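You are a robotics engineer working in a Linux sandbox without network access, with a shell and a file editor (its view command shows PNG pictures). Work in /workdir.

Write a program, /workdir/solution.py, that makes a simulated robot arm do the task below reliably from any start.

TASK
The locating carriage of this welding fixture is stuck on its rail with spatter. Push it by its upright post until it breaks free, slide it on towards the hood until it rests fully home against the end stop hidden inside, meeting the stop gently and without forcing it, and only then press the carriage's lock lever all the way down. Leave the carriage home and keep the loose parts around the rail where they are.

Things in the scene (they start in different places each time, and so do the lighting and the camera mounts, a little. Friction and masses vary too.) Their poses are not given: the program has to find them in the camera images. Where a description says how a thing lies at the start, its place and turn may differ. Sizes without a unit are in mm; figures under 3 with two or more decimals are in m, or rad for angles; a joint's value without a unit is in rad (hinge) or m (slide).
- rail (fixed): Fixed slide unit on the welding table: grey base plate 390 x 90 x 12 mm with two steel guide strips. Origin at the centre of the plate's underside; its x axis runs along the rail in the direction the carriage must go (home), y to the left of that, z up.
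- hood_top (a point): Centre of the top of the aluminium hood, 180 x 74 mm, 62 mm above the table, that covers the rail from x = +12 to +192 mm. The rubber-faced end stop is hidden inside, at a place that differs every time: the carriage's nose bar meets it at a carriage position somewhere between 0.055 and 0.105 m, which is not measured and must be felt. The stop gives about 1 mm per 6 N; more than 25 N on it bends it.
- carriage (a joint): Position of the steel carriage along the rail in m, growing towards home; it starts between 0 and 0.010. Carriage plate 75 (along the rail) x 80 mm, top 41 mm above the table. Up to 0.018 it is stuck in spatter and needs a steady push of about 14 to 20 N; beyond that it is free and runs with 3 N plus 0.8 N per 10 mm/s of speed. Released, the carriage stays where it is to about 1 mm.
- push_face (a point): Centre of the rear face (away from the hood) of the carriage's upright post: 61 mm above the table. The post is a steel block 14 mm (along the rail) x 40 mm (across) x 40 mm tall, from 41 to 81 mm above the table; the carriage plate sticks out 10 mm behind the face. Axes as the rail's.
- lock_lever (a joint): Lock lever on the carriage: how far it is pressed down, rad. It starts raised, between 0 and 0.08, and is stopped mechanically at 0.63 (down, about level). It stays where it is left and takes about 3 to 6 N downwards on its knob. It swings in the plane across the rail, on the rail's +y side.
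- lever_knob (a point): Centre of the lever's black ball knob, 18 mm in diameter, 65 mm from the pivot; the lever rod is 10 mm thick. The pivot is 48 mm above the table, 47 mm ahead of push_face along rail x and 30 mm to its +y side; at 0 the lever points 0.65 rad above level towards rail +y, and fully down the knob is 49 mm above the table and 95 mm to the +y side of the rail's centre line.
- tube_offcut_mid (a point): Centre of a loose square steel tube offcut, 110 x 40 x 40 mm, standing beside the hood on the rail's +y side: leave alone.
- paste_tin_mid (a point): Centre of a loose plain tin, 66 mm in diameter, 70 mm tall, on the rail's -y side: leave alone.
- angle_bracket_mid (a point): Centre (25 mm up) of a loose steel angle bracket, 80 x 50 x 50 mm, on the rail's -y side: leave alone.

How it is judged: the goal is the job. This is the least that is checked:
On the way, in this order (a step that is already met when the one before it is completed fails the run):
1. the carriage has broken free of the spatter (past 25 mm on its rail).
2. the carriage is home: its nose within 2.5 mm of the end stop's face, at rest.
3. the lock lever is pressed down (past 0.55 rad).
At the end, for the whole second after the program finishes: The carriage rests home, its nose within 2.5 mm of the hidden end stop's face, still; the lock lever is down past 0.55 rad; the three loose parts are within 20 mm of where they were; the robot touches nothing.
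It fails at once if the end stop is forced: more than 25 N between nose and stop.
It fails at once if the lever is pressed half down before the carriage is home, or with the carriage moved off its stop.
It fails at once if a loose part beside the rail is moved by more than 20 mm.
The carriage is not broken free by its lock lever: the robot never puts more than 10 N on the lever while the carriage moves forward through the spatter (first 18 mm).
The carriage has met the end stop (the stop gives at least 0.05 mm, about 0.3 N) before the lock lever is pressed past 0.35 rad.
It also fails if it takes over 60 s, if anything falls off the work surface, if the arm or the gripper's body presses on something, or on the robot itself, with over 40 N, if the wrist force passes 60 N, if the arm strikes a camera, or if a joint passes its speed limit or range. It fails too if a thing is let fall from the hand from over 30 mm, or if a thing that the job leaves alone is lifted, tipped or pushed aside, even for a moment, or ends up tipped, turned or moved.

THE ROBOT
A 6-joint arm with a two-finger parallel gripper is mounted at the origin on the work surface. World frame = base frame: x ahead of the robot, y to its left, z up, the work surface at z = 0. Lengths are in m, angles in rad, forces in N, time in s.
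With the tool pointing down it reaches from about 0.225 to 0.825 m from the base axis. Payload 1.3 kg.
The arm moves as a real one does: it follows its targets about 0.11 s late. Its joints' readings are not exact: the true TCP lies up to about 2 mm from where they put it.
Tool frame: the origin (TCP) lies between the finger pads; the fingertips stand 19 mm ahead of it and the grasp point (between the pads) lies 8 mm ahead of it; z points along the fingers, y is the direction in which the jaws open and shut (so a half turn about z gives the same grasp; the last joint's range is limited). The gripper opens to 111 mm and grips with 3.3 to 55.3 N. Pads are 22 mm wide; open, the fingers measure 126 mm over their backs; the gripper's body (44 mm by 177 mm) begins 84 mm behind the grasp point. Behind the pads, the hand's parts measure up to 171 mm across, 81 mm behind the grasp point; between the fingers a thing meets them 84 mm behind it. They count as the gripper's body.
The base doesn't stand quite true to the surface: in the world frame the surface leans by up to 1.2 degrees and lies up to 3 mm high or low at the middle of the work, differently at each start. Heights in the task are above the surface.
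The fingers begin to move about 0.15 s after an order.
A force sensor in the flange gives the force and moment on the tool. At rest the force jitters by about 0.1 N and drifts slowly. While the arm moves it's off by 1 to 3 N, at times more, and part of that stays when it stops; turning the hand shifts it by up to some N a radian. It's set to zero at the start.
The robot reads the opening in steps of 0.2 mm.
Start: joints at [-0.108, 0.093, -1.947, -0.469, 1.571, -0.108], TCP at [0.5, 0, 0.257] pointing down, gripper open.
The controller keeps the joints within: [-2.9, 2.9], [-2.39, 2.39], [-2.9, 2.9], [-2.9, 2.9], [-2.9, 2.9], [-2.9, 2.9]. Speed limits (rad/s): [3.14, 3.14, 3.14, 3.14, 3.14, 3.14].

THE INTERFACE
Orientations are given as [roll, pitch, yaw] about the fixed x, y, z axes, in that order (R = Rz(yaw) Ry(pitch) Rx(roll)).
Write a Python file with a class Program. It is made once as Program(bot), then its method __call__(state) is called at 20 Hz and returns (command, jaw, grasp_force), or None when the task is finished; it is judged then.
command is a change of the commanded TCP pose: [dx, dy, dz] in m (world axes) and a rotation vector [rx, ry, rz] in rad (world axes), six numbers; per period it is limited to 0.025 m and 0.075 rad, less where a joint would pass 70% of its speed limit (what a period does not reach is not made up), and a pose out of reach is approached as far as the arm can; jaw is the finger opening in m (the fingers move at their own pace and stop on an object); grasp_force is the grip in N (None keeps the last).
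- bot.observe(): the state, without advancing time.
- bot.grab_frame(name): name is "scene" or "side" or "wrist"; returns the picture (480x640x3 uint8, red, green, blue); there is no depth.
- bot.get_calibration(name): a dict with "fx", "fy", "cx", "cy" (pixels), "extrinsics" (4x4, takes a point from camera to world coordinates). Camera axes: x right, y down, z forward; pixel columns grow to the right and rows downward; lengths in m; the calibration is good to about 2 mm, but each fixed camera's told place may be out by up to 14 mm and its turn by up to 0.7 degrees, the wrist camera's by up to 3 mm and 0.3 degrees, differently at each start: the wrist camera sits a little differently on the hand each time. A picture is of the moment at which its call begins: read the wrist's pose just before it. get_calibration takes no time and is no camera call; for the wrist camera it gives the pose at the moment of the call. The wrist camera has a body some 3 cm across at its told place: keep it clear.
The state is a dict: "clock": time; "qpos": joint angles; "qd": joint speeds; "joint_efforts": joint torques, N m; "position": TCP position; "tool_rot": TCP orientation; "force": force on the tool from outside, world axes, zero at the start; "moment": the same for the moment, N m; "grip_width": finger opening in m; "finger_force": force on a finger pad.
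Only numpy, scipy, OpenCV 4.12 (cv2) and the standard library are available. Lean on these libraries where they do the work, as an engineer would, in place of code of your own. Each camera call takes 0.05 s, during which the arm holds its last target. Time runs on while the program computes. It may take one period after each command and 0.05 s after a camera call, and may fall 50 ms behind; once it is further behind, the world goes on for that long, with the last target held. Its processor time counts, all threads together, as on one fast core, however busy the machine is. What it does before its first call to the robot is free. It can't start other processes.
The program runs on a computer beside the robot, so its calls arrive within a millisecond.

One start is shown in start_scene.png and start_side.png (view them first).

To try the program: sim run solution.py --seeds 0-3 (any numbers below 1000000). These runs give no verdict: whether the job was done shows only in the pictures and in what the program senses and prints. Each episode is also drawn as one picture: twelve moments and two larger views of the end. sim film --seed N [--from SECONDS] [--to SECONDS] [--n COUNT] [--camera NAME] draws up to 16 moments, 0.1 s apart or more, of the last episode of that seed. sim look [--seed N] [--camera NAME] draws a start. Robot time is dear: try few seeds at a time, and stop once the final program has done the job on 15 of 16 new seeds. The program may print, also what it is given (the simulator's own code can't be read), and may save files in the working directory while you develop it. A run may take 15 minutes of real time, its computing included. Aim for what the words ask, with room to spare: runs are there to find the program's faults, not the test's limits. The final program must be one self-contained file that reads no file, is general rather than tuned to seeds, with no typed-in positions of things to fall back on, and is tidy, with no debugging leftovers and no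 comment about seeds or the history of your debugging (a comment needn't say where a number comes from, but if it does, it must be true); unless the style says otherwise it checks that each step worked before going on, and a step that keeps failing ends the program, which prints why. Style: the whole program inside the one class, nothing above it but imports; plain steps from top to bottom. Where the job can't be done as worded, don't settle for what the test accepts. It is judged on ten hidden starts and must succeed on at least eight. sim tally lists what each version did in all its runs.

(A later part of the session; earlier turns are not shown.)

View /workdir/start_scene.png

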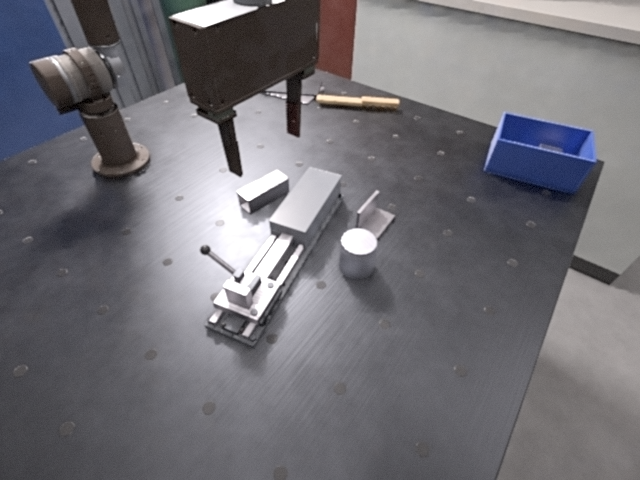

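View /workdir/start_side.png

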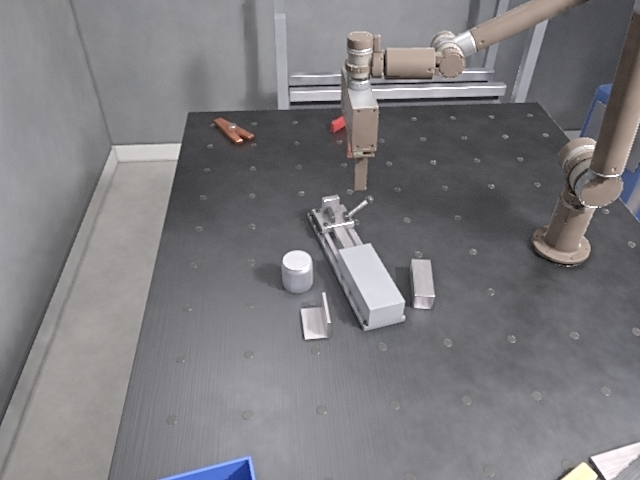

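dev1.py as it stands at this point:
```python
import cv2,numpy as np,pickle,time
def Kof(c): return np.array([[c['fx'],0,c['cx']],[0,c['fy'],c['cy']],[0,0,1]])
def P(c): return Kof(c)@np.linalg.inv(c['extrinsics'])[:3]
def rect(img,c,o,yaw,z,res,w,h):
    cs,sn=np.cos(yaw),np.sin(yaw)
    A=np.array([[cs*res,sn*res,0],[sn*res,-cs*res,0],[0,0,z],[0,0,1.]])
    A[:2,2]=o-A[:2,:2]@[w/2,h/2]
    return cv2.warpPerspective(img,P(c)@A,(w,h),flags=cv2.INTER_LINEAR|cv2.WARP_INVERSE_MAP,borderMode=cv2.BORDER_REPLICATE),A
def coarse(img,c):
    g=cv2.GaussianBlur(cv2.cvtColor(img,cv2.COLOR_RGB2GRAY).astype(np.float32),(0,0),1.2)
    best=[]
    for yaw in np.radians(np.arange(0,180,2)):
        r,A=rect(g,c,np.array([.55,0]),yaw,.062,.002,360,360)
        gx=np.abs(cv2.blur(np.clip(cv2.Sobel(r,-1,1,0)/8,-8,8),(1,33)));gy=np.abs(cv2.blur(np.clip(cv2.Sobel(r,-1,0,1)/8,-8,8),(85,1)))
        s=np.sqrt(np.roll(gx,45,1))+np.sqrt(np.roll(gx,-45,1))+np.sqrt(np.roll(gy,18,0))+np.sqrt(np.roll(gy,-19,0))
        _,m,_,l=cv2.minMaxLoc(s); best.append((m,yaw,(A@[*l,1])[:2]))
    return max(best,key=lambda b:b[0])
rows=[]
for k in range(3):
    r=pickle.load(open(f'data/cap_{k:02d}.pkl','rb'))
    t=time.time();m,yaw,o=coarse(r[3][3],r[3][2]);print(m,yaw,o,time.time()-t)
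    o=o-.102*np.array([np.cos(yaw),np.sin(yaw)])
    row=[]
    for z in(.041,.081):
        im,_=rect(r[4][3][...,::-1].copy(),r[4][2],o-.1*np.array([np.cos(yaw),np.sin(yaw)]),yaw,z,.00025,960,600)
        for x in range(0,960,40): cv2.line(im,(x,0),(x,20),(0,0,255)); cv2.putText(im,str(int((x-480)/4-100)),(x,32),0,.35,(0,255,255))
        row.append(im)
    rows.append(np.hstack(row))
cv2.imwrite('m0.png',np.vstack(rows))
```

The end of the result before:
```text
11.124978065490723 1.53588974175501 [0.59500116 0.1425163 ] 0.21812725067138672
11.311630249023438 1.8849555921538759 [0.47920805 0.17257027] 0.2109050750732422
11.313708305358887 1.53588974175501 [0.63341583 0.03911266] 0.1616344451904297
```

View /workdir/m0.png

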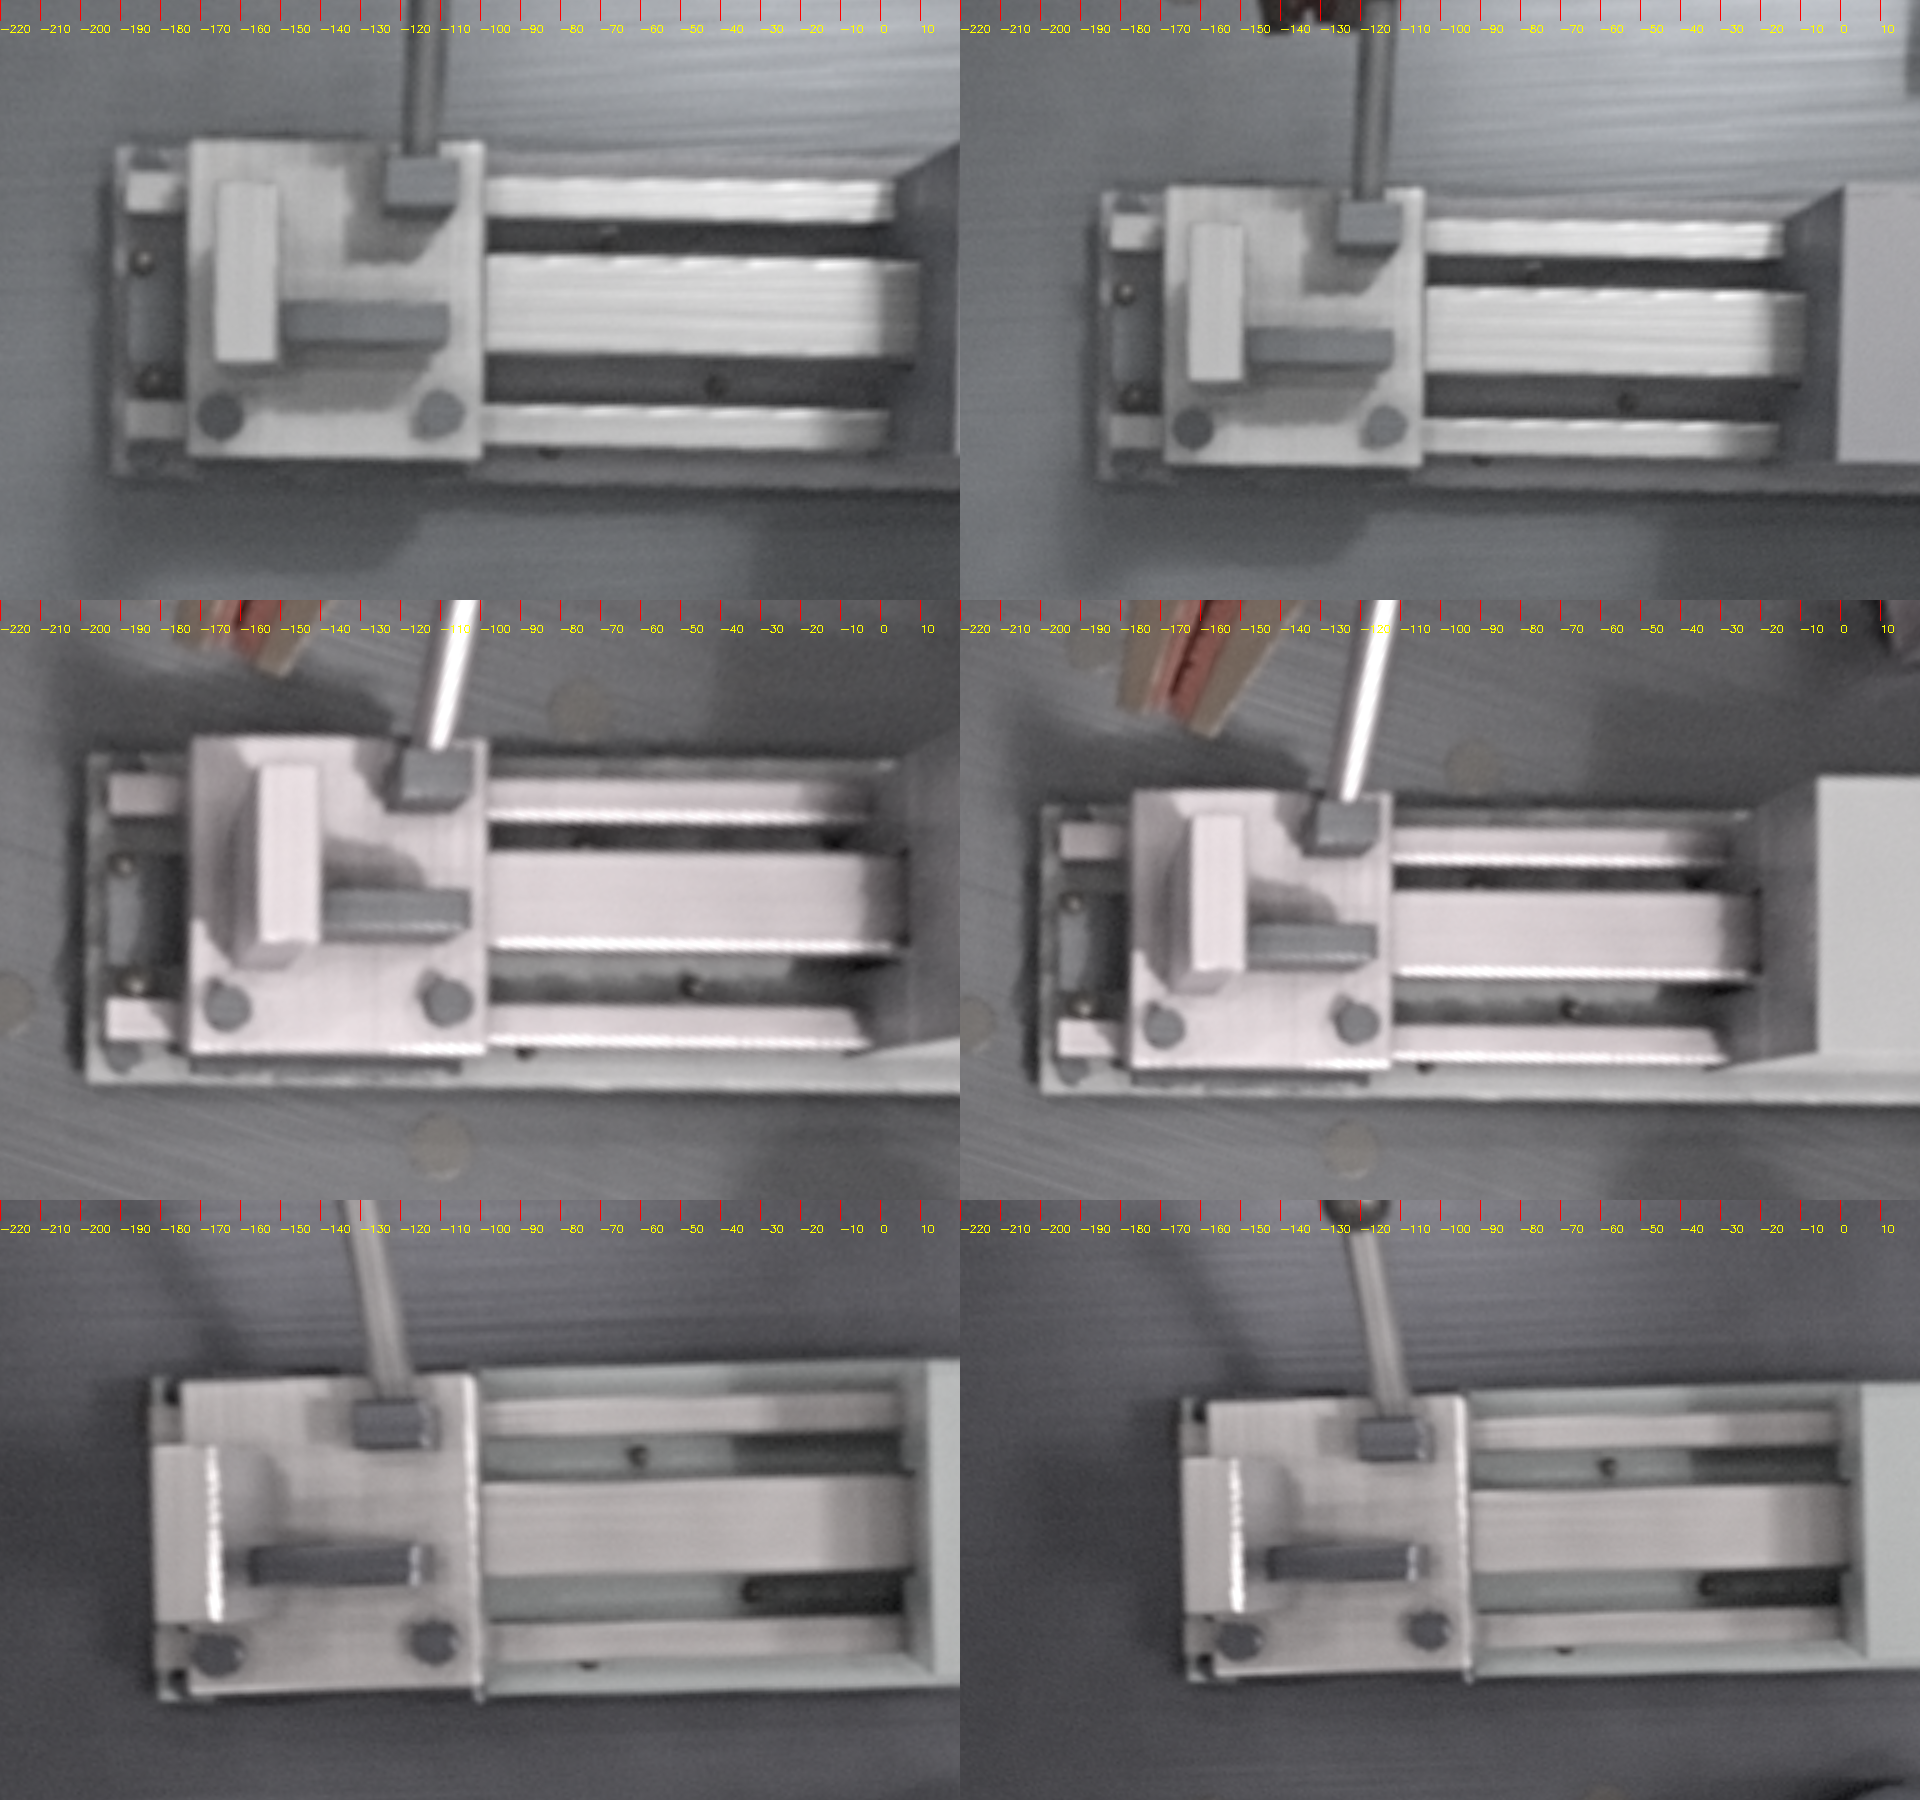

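```bash
cd /workdir; cat > solution.py <<'E'
import cv2
import numpy as np
from scipy.ndimage import map_coordinates
from scipy.optimize import least_squares
from scipy.spatial.transform import Rotation


class Program:
    """Frees the carriage, slides it home by feel and presses its lock lever.

    The fixture is found by fitting its edges to wrist pictures. A fit is the vector
    [x, y, z, roll, pitch, yaw, face]: the rail's pose in the world and the rail x of
    the post's push face. All pushing is done with the shut fingers pointing down.
    """

    class Failure(Exception):
        """A step did not work; the text says why."""

    DT = 0.05
    GRIP = 40.0

    # The fixture, in the rail's frame.
    HOOD_X, HOOD_HALF_WIDTH, HOOD_Z = (0.012, 0.192), 0.037, 0.062
    PLATE_X, PLATE_HALF_WIDTH, PLATE_Z = (-0.010, 0.065), 0.040, 0.041  # x from the push face
    POST_X, POST_HALF_WIDTH, POST_Z = (0.0, 0.014), 0.020, 0.081        # x from the push face
    PIVOT = (0.047, 0.030, 0.048)                                       # x from the push face
    FACE_AT_START = -0.165
    LEVER_LENGTH, LEVER_RISE, LEVER_DOWN, KNOB_RADIUS = 0.065, 0.65, 0.63, 0.009

    # The shut fingers.
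    TIP_AHEAD = 0.019
    FINGER_THICKNESS = 0.0075

    # Speeds in m/s and forces in N.
    PUSH_SPEED, PRESS_SPEED = 0.007, 0.012
    BUMP_FORCE, SPATTER_LIMIT, STOP_RISE, LEVER_STOP_FORCE = 10.0, 32.0, 4.5, 12.0

    def __init__(self, bot):
        self.bot = bot
        self.state = bot.observe()
        self.target = np.array(self.state["position"], float)
        self.target_rot = Rotation.from_euler("xyz", self.state["tool_rot"])
        self.force_zero = np.zeros(3)
        self.fit = None
        self.steps = self.job()

    def __call__(self, state):
        self.state = state
        try:
            command = next(self.steps, None)
        except self.Failure as failure:
            print(f"Stopped: {failure}")
            return None
        return None if command is None else (command, 0.0, self.GRIP)

    # ------------------------------------------------------------------ the job

    def job(self):
        yield from self.find_fixture()
        try:
            yield from self.go_behind_post()
            start = yield from self.break_free()
            home = yield from self.slide_home(start)
            face = yield from self.leave_post(home)
            yield from self.lock(face)
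        except self.Failure:
            yield from self.withdraw()
            raise
        print("Done: the carriage is home and the lever is down.")

    def find_fixture(self):
        """Finds the rail from above, then measures it from two closer places."""
        start = self.target.copy()
        for shift in ([0, 0], [0.06, 0.08], [0.06, -0.08], [-0.08, 0]):
            yield from self.move_world(start + [*shift, 0.08], self.target_rot)
            view = yield from self.look()
            self.fit = self.search(view)
            if self.fit is not None:
                break
        else:
            raise self.Failure("the rail was not found in the wrist pictures")

        views = []
        for place in ([0.020, 0.030, 0.230], [-0.100, 0.040, 0.190]):
            yield from self.move(place)
            views.append((yield from self.look()))
            self.fit = self.refine(self.fit, views)
        if min(self.support(self.fit, views)) < 0.5:
            raise self.Failure("the closer pictures do not confirm the rail's pose")

    def go_behind_post(self):
        x = self.fit[6] - self.FINGER_THICKNESS - 0.012
        yield from self.move([x, 0, 0.115])
        yield from self.zero_force()
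        yield from self.move([x, 0, 0.056], speed=0.05, guarded=True)
        yield from self.zero_force()

    def break_free(self):
        """Pushes through the spatter; returns the fingers' rail x where they met the post."""
        while self.resistance()[0] < 5.0:
            if self.tip()[0] > self.fit[6] + 0.005:
                raise self.Failure("the fingers did not meet the post")
            yield from self.creep([self.PUSH_SPEED, 0, 0])
        start = self.tip()[0]
        while self.tip()[0] < start + 0.026:
            if np.linalg.norm(self.resistance()) > self.SPATTER_LIMIT:
                raise self.Failure("the carriage does not break free")
            yield from self.creep([self.PUSH_SPEED, 0, 0])
        return start

    def slide_home(self, start):
        """Slides on until the push rises above the running force and stays there at rest."""
        running = [self.resistance()[0]]
        if running[0] > 9.0:
            raise self.Failure("the carriage does not run freely beyond the spatter")
        while self.tip()[0] < start + 0.115:
            yield from self.creep([self.PUSH_SPEED, 0, 0])
            level = np.median(running[-60:])
            running.append(self.resistance()[0])
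            if running[-1] > level + self.STOP_RISE:
                yield from self.wait(0.4)
                if self.resistance()[0] > level + self.STOP_RISE - 1.0:
                    break
        else:
            raise self.Failure("no end stop was felt")
        if self.tip()[0] < start + 0.040:
            raise self.Failure("the carriage is blocked short of the end stop")
        return self.tip()[0]

    def leave_post(self, home):
        """Lets go of the post, checks the carriage stayed, and returns its push face's rail x."""
        face = home + self.FINGER_THICKNESS
        yield from self.move([home - 0.008, 0, 0.056], speed=0.015)
        yield from self.move([home - 0.010, 0, 0.125])
        yield from self.inspect(face)
        if abs(self.fit[6] - face) > 0.007:
            raise self.Failure("the carriage is not seen where the end stop was felt")
        return face

    def lock(self, face):
        seen_home = self.fit[6]
        for _ in range(2):
            yield from self.press_lever(face)
            view = yield from self.inspect(seen_home)
            if abs(self.fit[6] - seen_home) > 0.0025:
                raise self.Failure("the carriage moved off its end stop")
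            if self.lever_angle(view) > 0.55:
                return
        raise self.Failure("the lock lever does not go down")

    def press_lever(self, face):
        """Presses the knob down along its arc until the lever's own stop is felt."""
        raised = self.knob(face, 0.0) + [0, 0, self.KNOB_RADIUS]
        down = self.knob(face, self.LEVER_DOWN) + [0, 0, self.KNOB_RADIUS]
        above = raised + [0, 0.003, 0.010]
        yield from self.move(above + [0, 0, 0.020])
        yield from self.move(above, speed=0.05, guarded=True)
        yield from self.zero_force()
        path = down - above
        while -self.resistance()[2] < self.LEVER_STOP_FORCE and self.tip()[2] > down[2] - 0.008:
            yield from self.creep(self.PRESS_SPEED * path / np.linalg.norm(path))
        yield from self.wait(0.2)
        yield from self.move(self.aim() + [0, 0, 0.012], speed=0.03)
        yield from self.move(self.aim() + [0, 0, 0.055])

    def inspect(self, face):
        """Measures the carriage anew from above, near the given push face; returns the view."""
        yield from self.move([face + 0.150, 0.070, 0.190])
        view = yield from self.look()
        self.seen = self.refine(np.r_[self.fit[:6], face], [view])
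        shift = self.rail_rot(self.fit).inv().apply(self.seen[:3] - self.fit[:3])
        self.fit[6] = self.seen[6] + shift[0]
        return view

    def withdraw(self):
        yield from self.move(self.aim() + [-0.005, 0, 0], speed=0.02)
        yield from self.move([*self.aim()[:2], 0.190])

    # ------------------------------------------------------------------ moving and feeling

    def tip(self):
        """Where the fingertips are, in the rail's frame."""
        return self.to_rail(self.state["position"]) - [0, 0, self.TIP_AHEAD]

    def aim(self):
        """Where the fingertips are told to be, in the rail's frame."""
        return self.to_rail(self.target) - [0, 0, self.TIP_AHEAD]

    def resistance(self):
        """The force the fingers exert, in the rail's axes."""
        return self.rail_rot(self.fit).inv().apply(self.force_zero - self.state["force"])

    def step(self, shift=(0, 0, 0), turn=(0, 0, 0)):
        if self.state["clock"] > 58.0:
            raise self.Failure("the time is up")
        self.target = self.target + shift
        self.target_rot = Rotation.from_rotvec(turn) * self.target_rot
        yield np.r_[shift, turn].astype(float)

    def wait(self, seconds):
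        for _ in range(round(seconds / self.DT)):
            yield from self.step()

    def zero_force(self):
        yield from self.wait(0.4)
        readings = []
        for _ in range(4):
            yield from self.step()
            readings.append(self.state["force"])
        self.force_zero = np.mean(readings, axis=0)

    def creep(self, velocity):
        yield from self.step(self.rail_rot(self.fit).apply(velocity) * self.DT)

    def move(self, tip, speed=0.16, guarded=False):
        """Takes the fingertips to a place in the rail's frame, jaws in line with the rail."""
        position = self.to_world(self.fit, np.add(tip, [0, 0, self.TIP_AHEAD]))
        rotation = self.rail_rot(self.fit) * Rotation.from_euler("xyz", [np.pi, 0, -np.pi / 2])
        yield from self.move_world(position, rotation, speed, guarded)

    def move_world(self, position, rotation, speed=0.16, guarded=False):
        shift = position - self.target
        turn = (rotation * self.target_rot.inv()).as_rotvec()
        seconds = max(np.linalg.norm(shift) / speed, np.linalg.norm(turn) / 0.6, 0.3)
        progress = (1 - np.cos(np.linspace(0, np.pi, int(seconds / self.DT) + 2))) / 2
        for share in np.diff(progress):
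            if guarded and np.linalg.norm(self.resistance()) > self.BUMP_FORCE:
                raise self.Failure("the fingers ran into something")
            yield from self.step(share * shift, share * turn)

    # ------------------------------------------------------------------ geometry

    @staticmethod
    def rail_rot(fit):
        return Rotation.from_euler("xyz", fit[3:6])

    def to_world(self, fit, points):
        return self.rail_rot(fit).apply(points) + fit[:3]

    def to_rail(self, points):
        return self.rail_rot(self.fit).inv().apply(points - self.fit[:3])

    def knob(self, face, angle):
        rise = self.LEVER_RISE - angle
        return np.add(self.PIVOT, [face, self.LEVER_LENGTH * np.cos(rise), self.LEVER_LENGTH * np.sin(rise)])

    def outlines(self, face):
        """The top edges of hood, carriage plate and post as short pieces, shape (part, piece, end, xyz)."""
        parts = []
        for (back, front), half, z in ((self.HOOD_X, self.HOOD_HALF_WIDTH, self.HOOD_Z),
                                       (np.add(self.PLATE_X, face), self.PLATE_HALF_WIDTH, self.PLATE_Z),
                                       (np.add(self.POST_X, face), self.POST_HALF_WIDTH, self.POST_Z)):
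            corners = np.array([[back, -half, z], [front, -half, z], [front, half, z], [back, half, z]])
            cuts = np.linspace(corners, np.roll(corners, -1, axis=0), 5)
            parts.append(np.stack([cuts[:-1], cuts[1:]], axis=2).reshape(-1, 2, 3))
        return np.array(parts)

    # ------------------------------------------------------------------ seeing

    def look(self):
        """A view from the resting wrist: its grey picture and its projection matrix."""
        yield from self.wait(0.5)
        calibration = self.bot.get_calibration("wrist")
        picture = self.bot.grab_frame("wrist")
        lens = np.array([[calibration["fx"], 0, calibration["cx"]],
                         [0, calibration["fy"], calibration["cy"]], [0, 0, 1]])
        grey = cv2.cvtColor(picture, cv2.COLOR_RGB2GRAY).astype(np.float32)
        return cv2.GaussianBlur(grey, (0, 0), 0.8), lens @ np.linalg.inv(calibration["extrinsics"])[:3]

    def project(self, fit, points, camera):
        pixels = self.to_world(fit, points.reshape(-1, 3)) @ camera[:, :3].T + camera[:, 3]
        return (pixels[:, :2] / pixels[:, 2:]).reshape(*points.shape[:-1], 2)

    def search(self, view):
        """Looks for the hood's top at every heading and for the carriage at either end of it."""
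        grey, camera = view
        cell, size = 0.002, 360
        length = round((self.HOOD_X[1] - self.HOOD_X[0]) / cell)
        width = round(2 * self.HOOD_HALF_WIDTH / cell)
        ray = np.linalg.solve(camera[:, [0, 1, 3]], [grey.shape[1] / 2, grey.shape[0] / 3, 1])
        hoods = []
        for yaw in np.radians(np.arange(0, 180, 2)):
            axes = cell * Rotation.from_euler("z", yaw).as_matrix()[:2, :2]
            corner = ray[:2] / ray[2] - axes @ [size / 2, size / 2]
            plane = np.vstack([np.c_[axes, corner], [0, 0, self.HOOD_Z], [0, 0, 1]])
            plan = cv2.warpPerspective(grey, camera @ plane, (size, size), borderMode=cv2.BORDER_REPLICATE,
                                       flags=cv2.INTER_LINEAR | cv2.WARP_INVERSE_MAP)
            dx, dy = (np.clip(cv2.Sobel(plan, -1, *order, scale=1 / 8), -8, 8) for order in ((1, 0), (0, 1)))
            ends = np.sqrt(np.abs(cv2.blur(dx, (1, width - 4))))
            sides = np.sqrt(np.abs(cv2.blur(dy, (length - 5, 1))))
            clutter = cv2.blur(np.abs(dx) + np.abs(dy), (length - 8, width - 8))
            score = (np.roll(ends, length // 2, 1) + np.roll(ends, -length // 2, 1)
                     + np.roll(sides, width // 2, 0) + np.roll(sides, -width // 2, 0) - clutter)
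            _, best, _, where = cv2.minMaxLoc(score)
            hoods.append((best, yaw, corner + axes @ where))

        fits = []
        for _, yaw, centre in sorted(hoods, key=lambda hood: -hood[0])[:3]:
            for heading in (yaw, yaw - np.pi):
                origin = centre - np.mean(self.HOOD_X) * np.array([np.cos(heading), np.sin(heading)])
                fits.append(self.refine(np.r_[origin, 0, 0, 0, heading, self.FACE_AT_START], [view]))
        fit = max(fits, key=lambda fit: sum(self.support(fit, [view])))
        return fit if min(self.support(fit, [view])) >= 0.5 else None

    def match_edges(self, fit, view, reach):
        """For each outline piece: its normal, the edge point found within reach pixels, and whether it is clear."""
        grey, camera = view
        ends = self.project(fit, self.outlines(fit[6]).reshape(-1, 2, 3), camera)
        along = ends[:, 1] - ends[:, 0]
        normals = along[:, ::-1] * [1, -1] / np.linalg.norm(along, axis=1, keepdims=True)
        offsets = np.arange(-reach, reach + 0.1, 0.25)
        points = (np.linspace(ends[:, 0], ends[:, 1], 9, axis=1)[:, 1:-1, None]
                  + offsets[:, None] * normals[:, None, None])
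        profiles = map_coordinates(grey, [points[..., 1], points[..., 0]], order=1, cval=np.nan).mean(axis=1)
        slopes = np.nan_to_num(np.abs(profiles[:, 4:] - profiles[:, :-4]))
        offsets = offsets[2:-2]
        peaks = np.argmax(slopes * np.exp(-(offsets / reach) ** 2), axis=1)
        clear = (slopes[np.arange(len(peaks)), peaks] > 3.0) & (peaks > 0) & (peaks < len(offsets) - 1)
        return normals, ends.mean(axis=1) + offsets[peaks, None] * normals, clear

    def edge_errors(self, fit, view, match):
        normals, found, _ = match
        middles = self.project(fit, self.outlines(fit[6]).reshape(-1, 2, 3), view[1]).mean(axis=1)
        return np.sum((middles - found) * normals, axis=1)

    def refine(self, fit, views):
        """Draws the outlines onto the pictures' edges, keeping the rail near the level of the table."""
        def errors(trial, matches):
            edges = [self.edge_errors(trial, view, match)[match[2]] for view, match in zip(views, matches)]
            return np.concatenate([*edges, trial[2:5] / [0.008, 0.015, 0.015], 10 * (trial - fit)])

        for reach in (8, 5, 3, 3):
            matches = [self.match_edges(fit, view, reach) for view in views]
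            fit = least_squares(errors, fit, args=(matches,), loss="cauchy", f_scale=reach / 4,
                                x_scale="jac", max_nfev=8).x
        return fit

    def support(self, fit, views):
        """The shares of the hood's and of the carriage plate's outline that lie on clear edges."""
        hits = []
        for view in views:
            match = self.match_edges(fit, view, 3)
            hits.append(match[2] & (np.abs(self.edge_errors(fit, view, match)) < 1.2))
        return np.reshape(hits, (len(views), 3, -1)).mean(axis=(0, 2))[:2]

    def lever_angle(self, view):
        """The lever angle at which the knob's rim best lies on edges of the picture."""
        grey, camera = view
        angles = np.linspace(0, 0.7, 71)
        knobs = np.array([self.knob(self.seen[6], angle) for angle in angles])
        centres = self.project(self.seen, knobs, camera)
        radii = np.linalg.norm(self.project(self.seen, knobs + [0, self.KNOB_RADIUS, 0], camera) - centres, axis=1)
        turns = np.linspace(0, 2 * np.pi, 36, endpoint=False)
        spokes = np.c_[np.cos(turns), np.sin(turns)]
        inner, outer = (map_coordinates(grey, (centres[:, None] + (radii + gap)[:, None, None] * spokes).T[::-1], order=1)
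                        for gap in (-1.5, 1.5))
        return angles[np.argmax(np.clip(outer - inner, -10, 10).mean(axis=0))]
E
cat > wrap.txt <<'E'


import pickle, os, time
Base=Program
class Program(Base):
    def __init__(s,bot):
        s.log=[];s.views=[];s.t0=time.time_ns()
        super().__init__(bot)
    def look(s):
        v=yield from super().look()
        s.views.append((s.state['clock'],v)); return v
    def __call__(s,st):
        r=super().__call__(st)
        g=s.steps; ph=g.gi_yieldfrom.gi_code.co_name if g.gi_yieldfrom else ''
        s.log.append(dict(st,ph=ph,target=s.target.copy(),fit=None if s.fit is None else s.fit.copy(),zero=s.force_zero.copy()))
        if r is None:
            n=f'data/run_{s.t0}.pkl'; pickle.dump((s.log,s.views),open(n,'wb')); print(n)
        return r
    def support(s,fit,views):
        r=super().support(fit,views)
        if len(views)>1: print('fit',np.round(fit,4),'support',r)
        return r
    def lever_angle(s,*a):
        r=super().lever_angle(*a); print('lever',r); return r
    def inspect(s,face):
        r=yield from super().inspect(face); print('inspect: expected %.4f seen %.4f'%(face,s.fit[6])); return r
E
cat > off.py <<'E'
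import pickle,numpy as np,cv2,time
from solution import Program
np.set_printoptions(precision=4,suppress=True)
p=Program.__new__(Program)
def mk(r):
    c=r[2];K=np.array([[c['fx'],0,c['cx']],[0,c['fy'],c['cy']],[0,0,1]])
    return cv2.GaussianBlur(cv2.cvtColor(r[3],cv2.COLOR_RGB2GRAY).astype(np.float32),(0,0),.8),K@np.linalg.inv(c['extrinsics'])[:3]
def draw(fit,v,ang=0.04,s=1):
    im=cv2.resize(cv2.cvtColor(v[0].astype(np.uint8),cv2.COLOR_GRAY2BGR),None,fx=s,fy=s)
    for a,b in (p.project(fit,p.outlines(fit[6]).reshape(-1,2,3),v[1])+.5)*s-.5:
        cv2.line(im,tuple(int(x*16) for x in a),tuple(int(x*16) for x in b),(0,0,255),1,cv2.LINE_AA,4)
    k=(p.project(fit,p.knob(fit[6],ang)[None],v[1])[0]+.5)*s-.5; cv2.circle(im,tuple(int(round(x)) for x in k),2,(0,255,0),-1)
    return im
if __name__=='__main__':
  rows=[]
  for k in range(3):
    r=pickle.load(open(f'data/cap_{k:02d}.pkl','rb')); vs=[mk(r[i]) for i in(2,3,4)]
    for v in vs:
        t=time.time();f=p.search(v);print(f,f is not None and p.support(f,[v]),time.time()-t)
    f=p.refine(p.search(vs[1]),vs[1:]);print('  ',f,p.support(f,vs[1:]))
    rows.append(np.hstack([draw(f,v) for v in vs]))
  cv2.imwrite('m0.png',np.vstack(rows))
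E
python3 off.py
```

View /workdir/m0.png

```text
[ 0.5917  0.0407 -0.0031  0.0224 -0.0314  1.5225 -0.1637] [1.     0.8125] 0.6037776470184326
[ 0.5913  0.0405 -0.0013  0.0241 -0.0278  1.5222 -0.1629] [1.    0.875] 0.42000579833984375
[ 0.5914  0.0408 -0.0054  0.0164 -0.0011  1.5239 -0.1638] [0.5625 1.    ] 0.38643431663513184
   [ 0.5917  0.0402 -0.0017  0.021  -0.0195  1.5211 -0.1626] [0.7812 0.9375]
[ 0.512   0.0731  0.0006 -0.0262 -0.0197  1.868  -0.1648] [1.    0.875] 0.634061336517334
[ 0.5103  0.0735  0.0006 -0.0037 -0.0226  1.8714 -0.1586] [1. 1.] 0.5492806434631348
[ 0.5212  0.0611  0.0176  0.0021  0.0078  1.8814 -0.1536] [0.5625 0.9375] 0.3908078670501709
   [ 0.5105  0.0744 -0.0018 -0.0107 -0.0231  1.8719 -0.1596] [0.7188 1.    ]
[ 0.6335 -0.0631  0.      0.0055 -0.0243  1.5587 -0.1639] [1.     0.8125] 0.440615177154541
[ 0.6335 -0.0633  0.0011  0.0019 -0.02    1.5578 -0.1631] [1. 1.] 0.45376157760620117
[ 0.6354 -0.0638 -0.0035 -0.0031 -0.0244  1.5571 -0.1648] [0.8125 0.875 ] 0.4535486698150635
   [ 0.6348 -0.0633 -0.0046 -0.0023 -0.0311  1.5597 -0.1655] [0.7812 0.9375]
```

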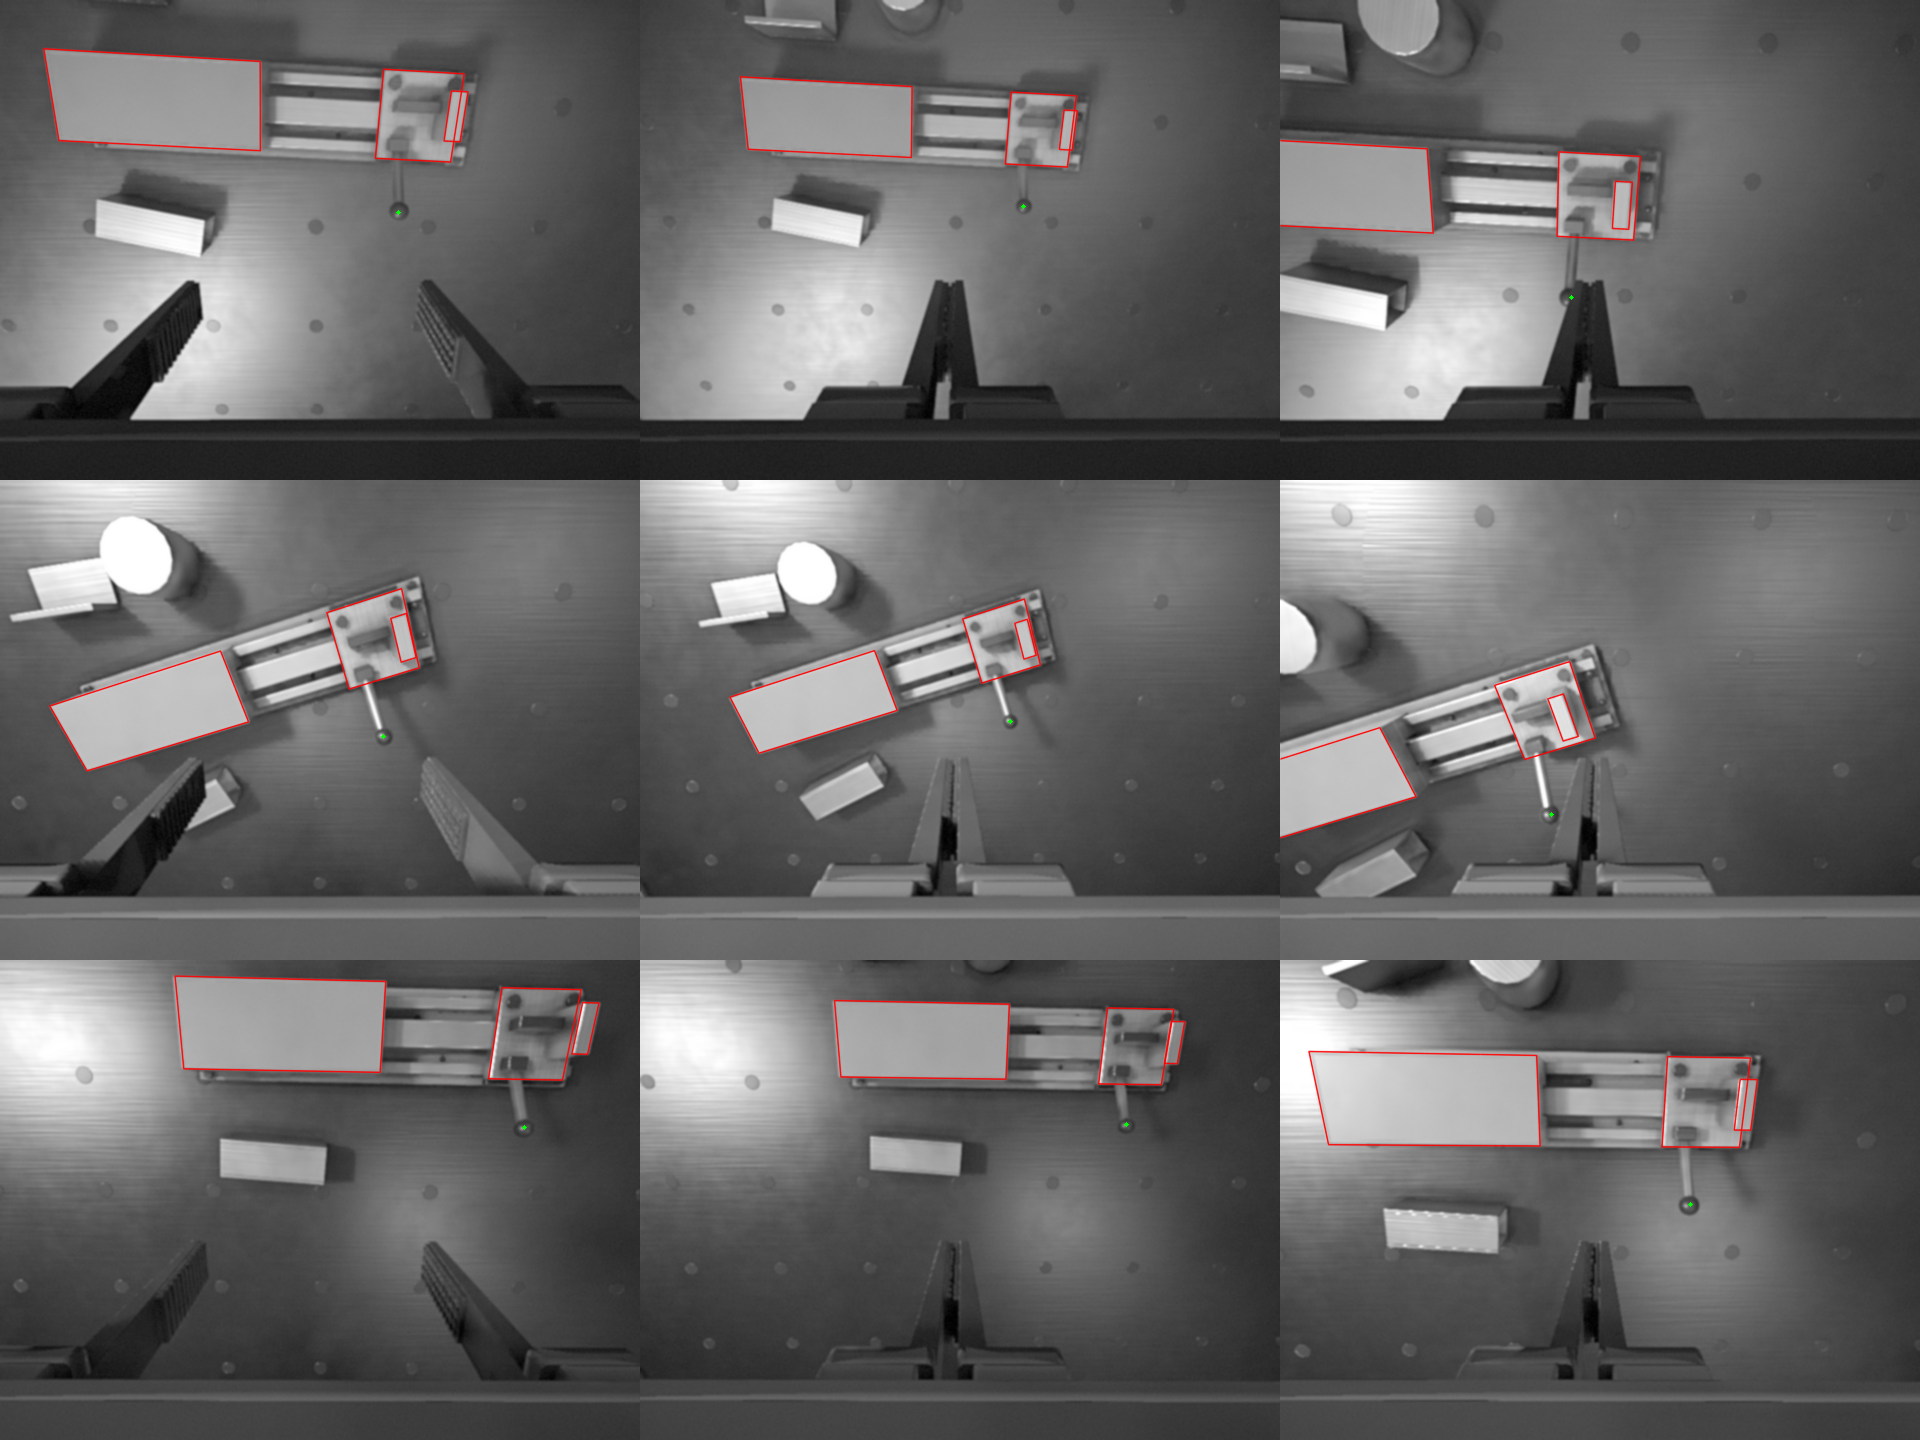

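```bash
cd /workdir; cat solution.py wrap.txt > dev.py; sim run dev.py --seeds 1; python3 -c "import matplotlib; print('mpl')"
```

```text
seed 1: ran (33.44 s, 0.29 s of it while the program computed)
  peaks (forces smoothed over 0.04 s; joint_speed as a share of its limit): {'wrist_N': 17.81, 'joint_speed': 0.23}
  printed:
    fit [ 5.9240e-01  4.0200e-02 -8.0000e-04  1.6300e-02 -2.6600e-02  1.5187e+00
     -1.6280e-01] support [0.8125  0.90625]
    inspect: expected -0.0975 seen -0.0967
    inspect: expected -0.0967 seen -0.0969
    lever 0.5700000000000001
    Done: the carriage is home and the lever is down.
    data/run_1799213228949880738.pkl
seed 1 drawn, picture: /workdir/pics/film_4_1.png
1 run
Traceback (most recent call last):
  File "<string>", line 1, in <module>
    import matplotlib; print('mpl')
    ^^^^^^^^^^^^^^^^^
ModuleNotFoundError: No module named 'matplotlib'
```

```bash
cd /workdir; cat > plot.py <<'E'
import sys,glob,pickle,numpy as np,cv2
from off import *
def load(f):
    log,views=pickle.load(open(f,'rb'))
    fit=[l['fit'] for l in log if l['ph']=='break_free'][0]; p.fit=fit; R=p.rail_rot(fit).inv()
    t=np.array([l['clock'] for l in log]); ph=np.array([l['ph'] for l in log])
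    tip=p.to_rail(np.array([l['position'] for l in log]))-[0,0,.019]; aim=p.to_rail(np.array([l['target'] for l in log]))-[0,0,.019]
    F=R.apply(np.array([l['zero']-l['force'] for l in log]))
    return log,views,t,ph,tip*1e3,aim*1e3,F
def panel(t,Y,lo,hi,st,name,W=1800,H=260):
    im=np.full((H,W,3),255,np.uint8); X=lambda x:(x-t[0])/(t[-1]-t[0])*(W-1); Z=lambda y:H-1-(y-lo)/(hi-lo)*(H-1)
    for y in np.arange(lo,hi,st): cv2.line(im,(0,int(Z(y))),(W,int(Z(y))),(220,)*3); cv2.putText(im,'%g'%y,(0,int(Z(y))),0,.4,(0,0,0))
    for x in range(int(t[0])+1,int(t[-1])+1): cv2.line(im,(int(X(x)),0),(int(X(x)),H),(220,)*3); cv2.putText(im,str(x),(int(X(x)),10),0,.4,(0,0,0))
    for y,c in zip(Y.T,((0,0,255),(0,160,0),(255,0,0))): cv2.polylines(im,[np.c_[X(t),Z(y)].astype(np.int32)],False,c,1,cv2.LINE_AA)
    cv2.putText(im,name,(40,30),0,.6,(0,0,0)); return im
if __name__=='__main__':
    fs=sorted(glob.glob('data/run*'))[-int(sys.argv[1]):]; out=[];vs=[]
    for f in fs:
        log,views,t,ph,tip,aim,F=load(f)
        if len(fs)==1: out+=[panel(t,tip,-200,140,20,'tip',H=400)]
        out+=[panel(t,F,-15,25,5,'F '+f),panel(t,aim-tip,-6,8,2,'aim-tip',H=170)]
        vs.append(np.hstack([v[1][0].astype(np.uint8) for v in views[-3:]]))
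    cv2.imwrite('m0.png',np.vstack(out)); cv2.imwrite('m1.png',np.vstack(vs))
E
python3 plot.py 1
```

View /workdir/m0.png

View /workdir/m1.png

View /workdir/pics/film_4_1.png

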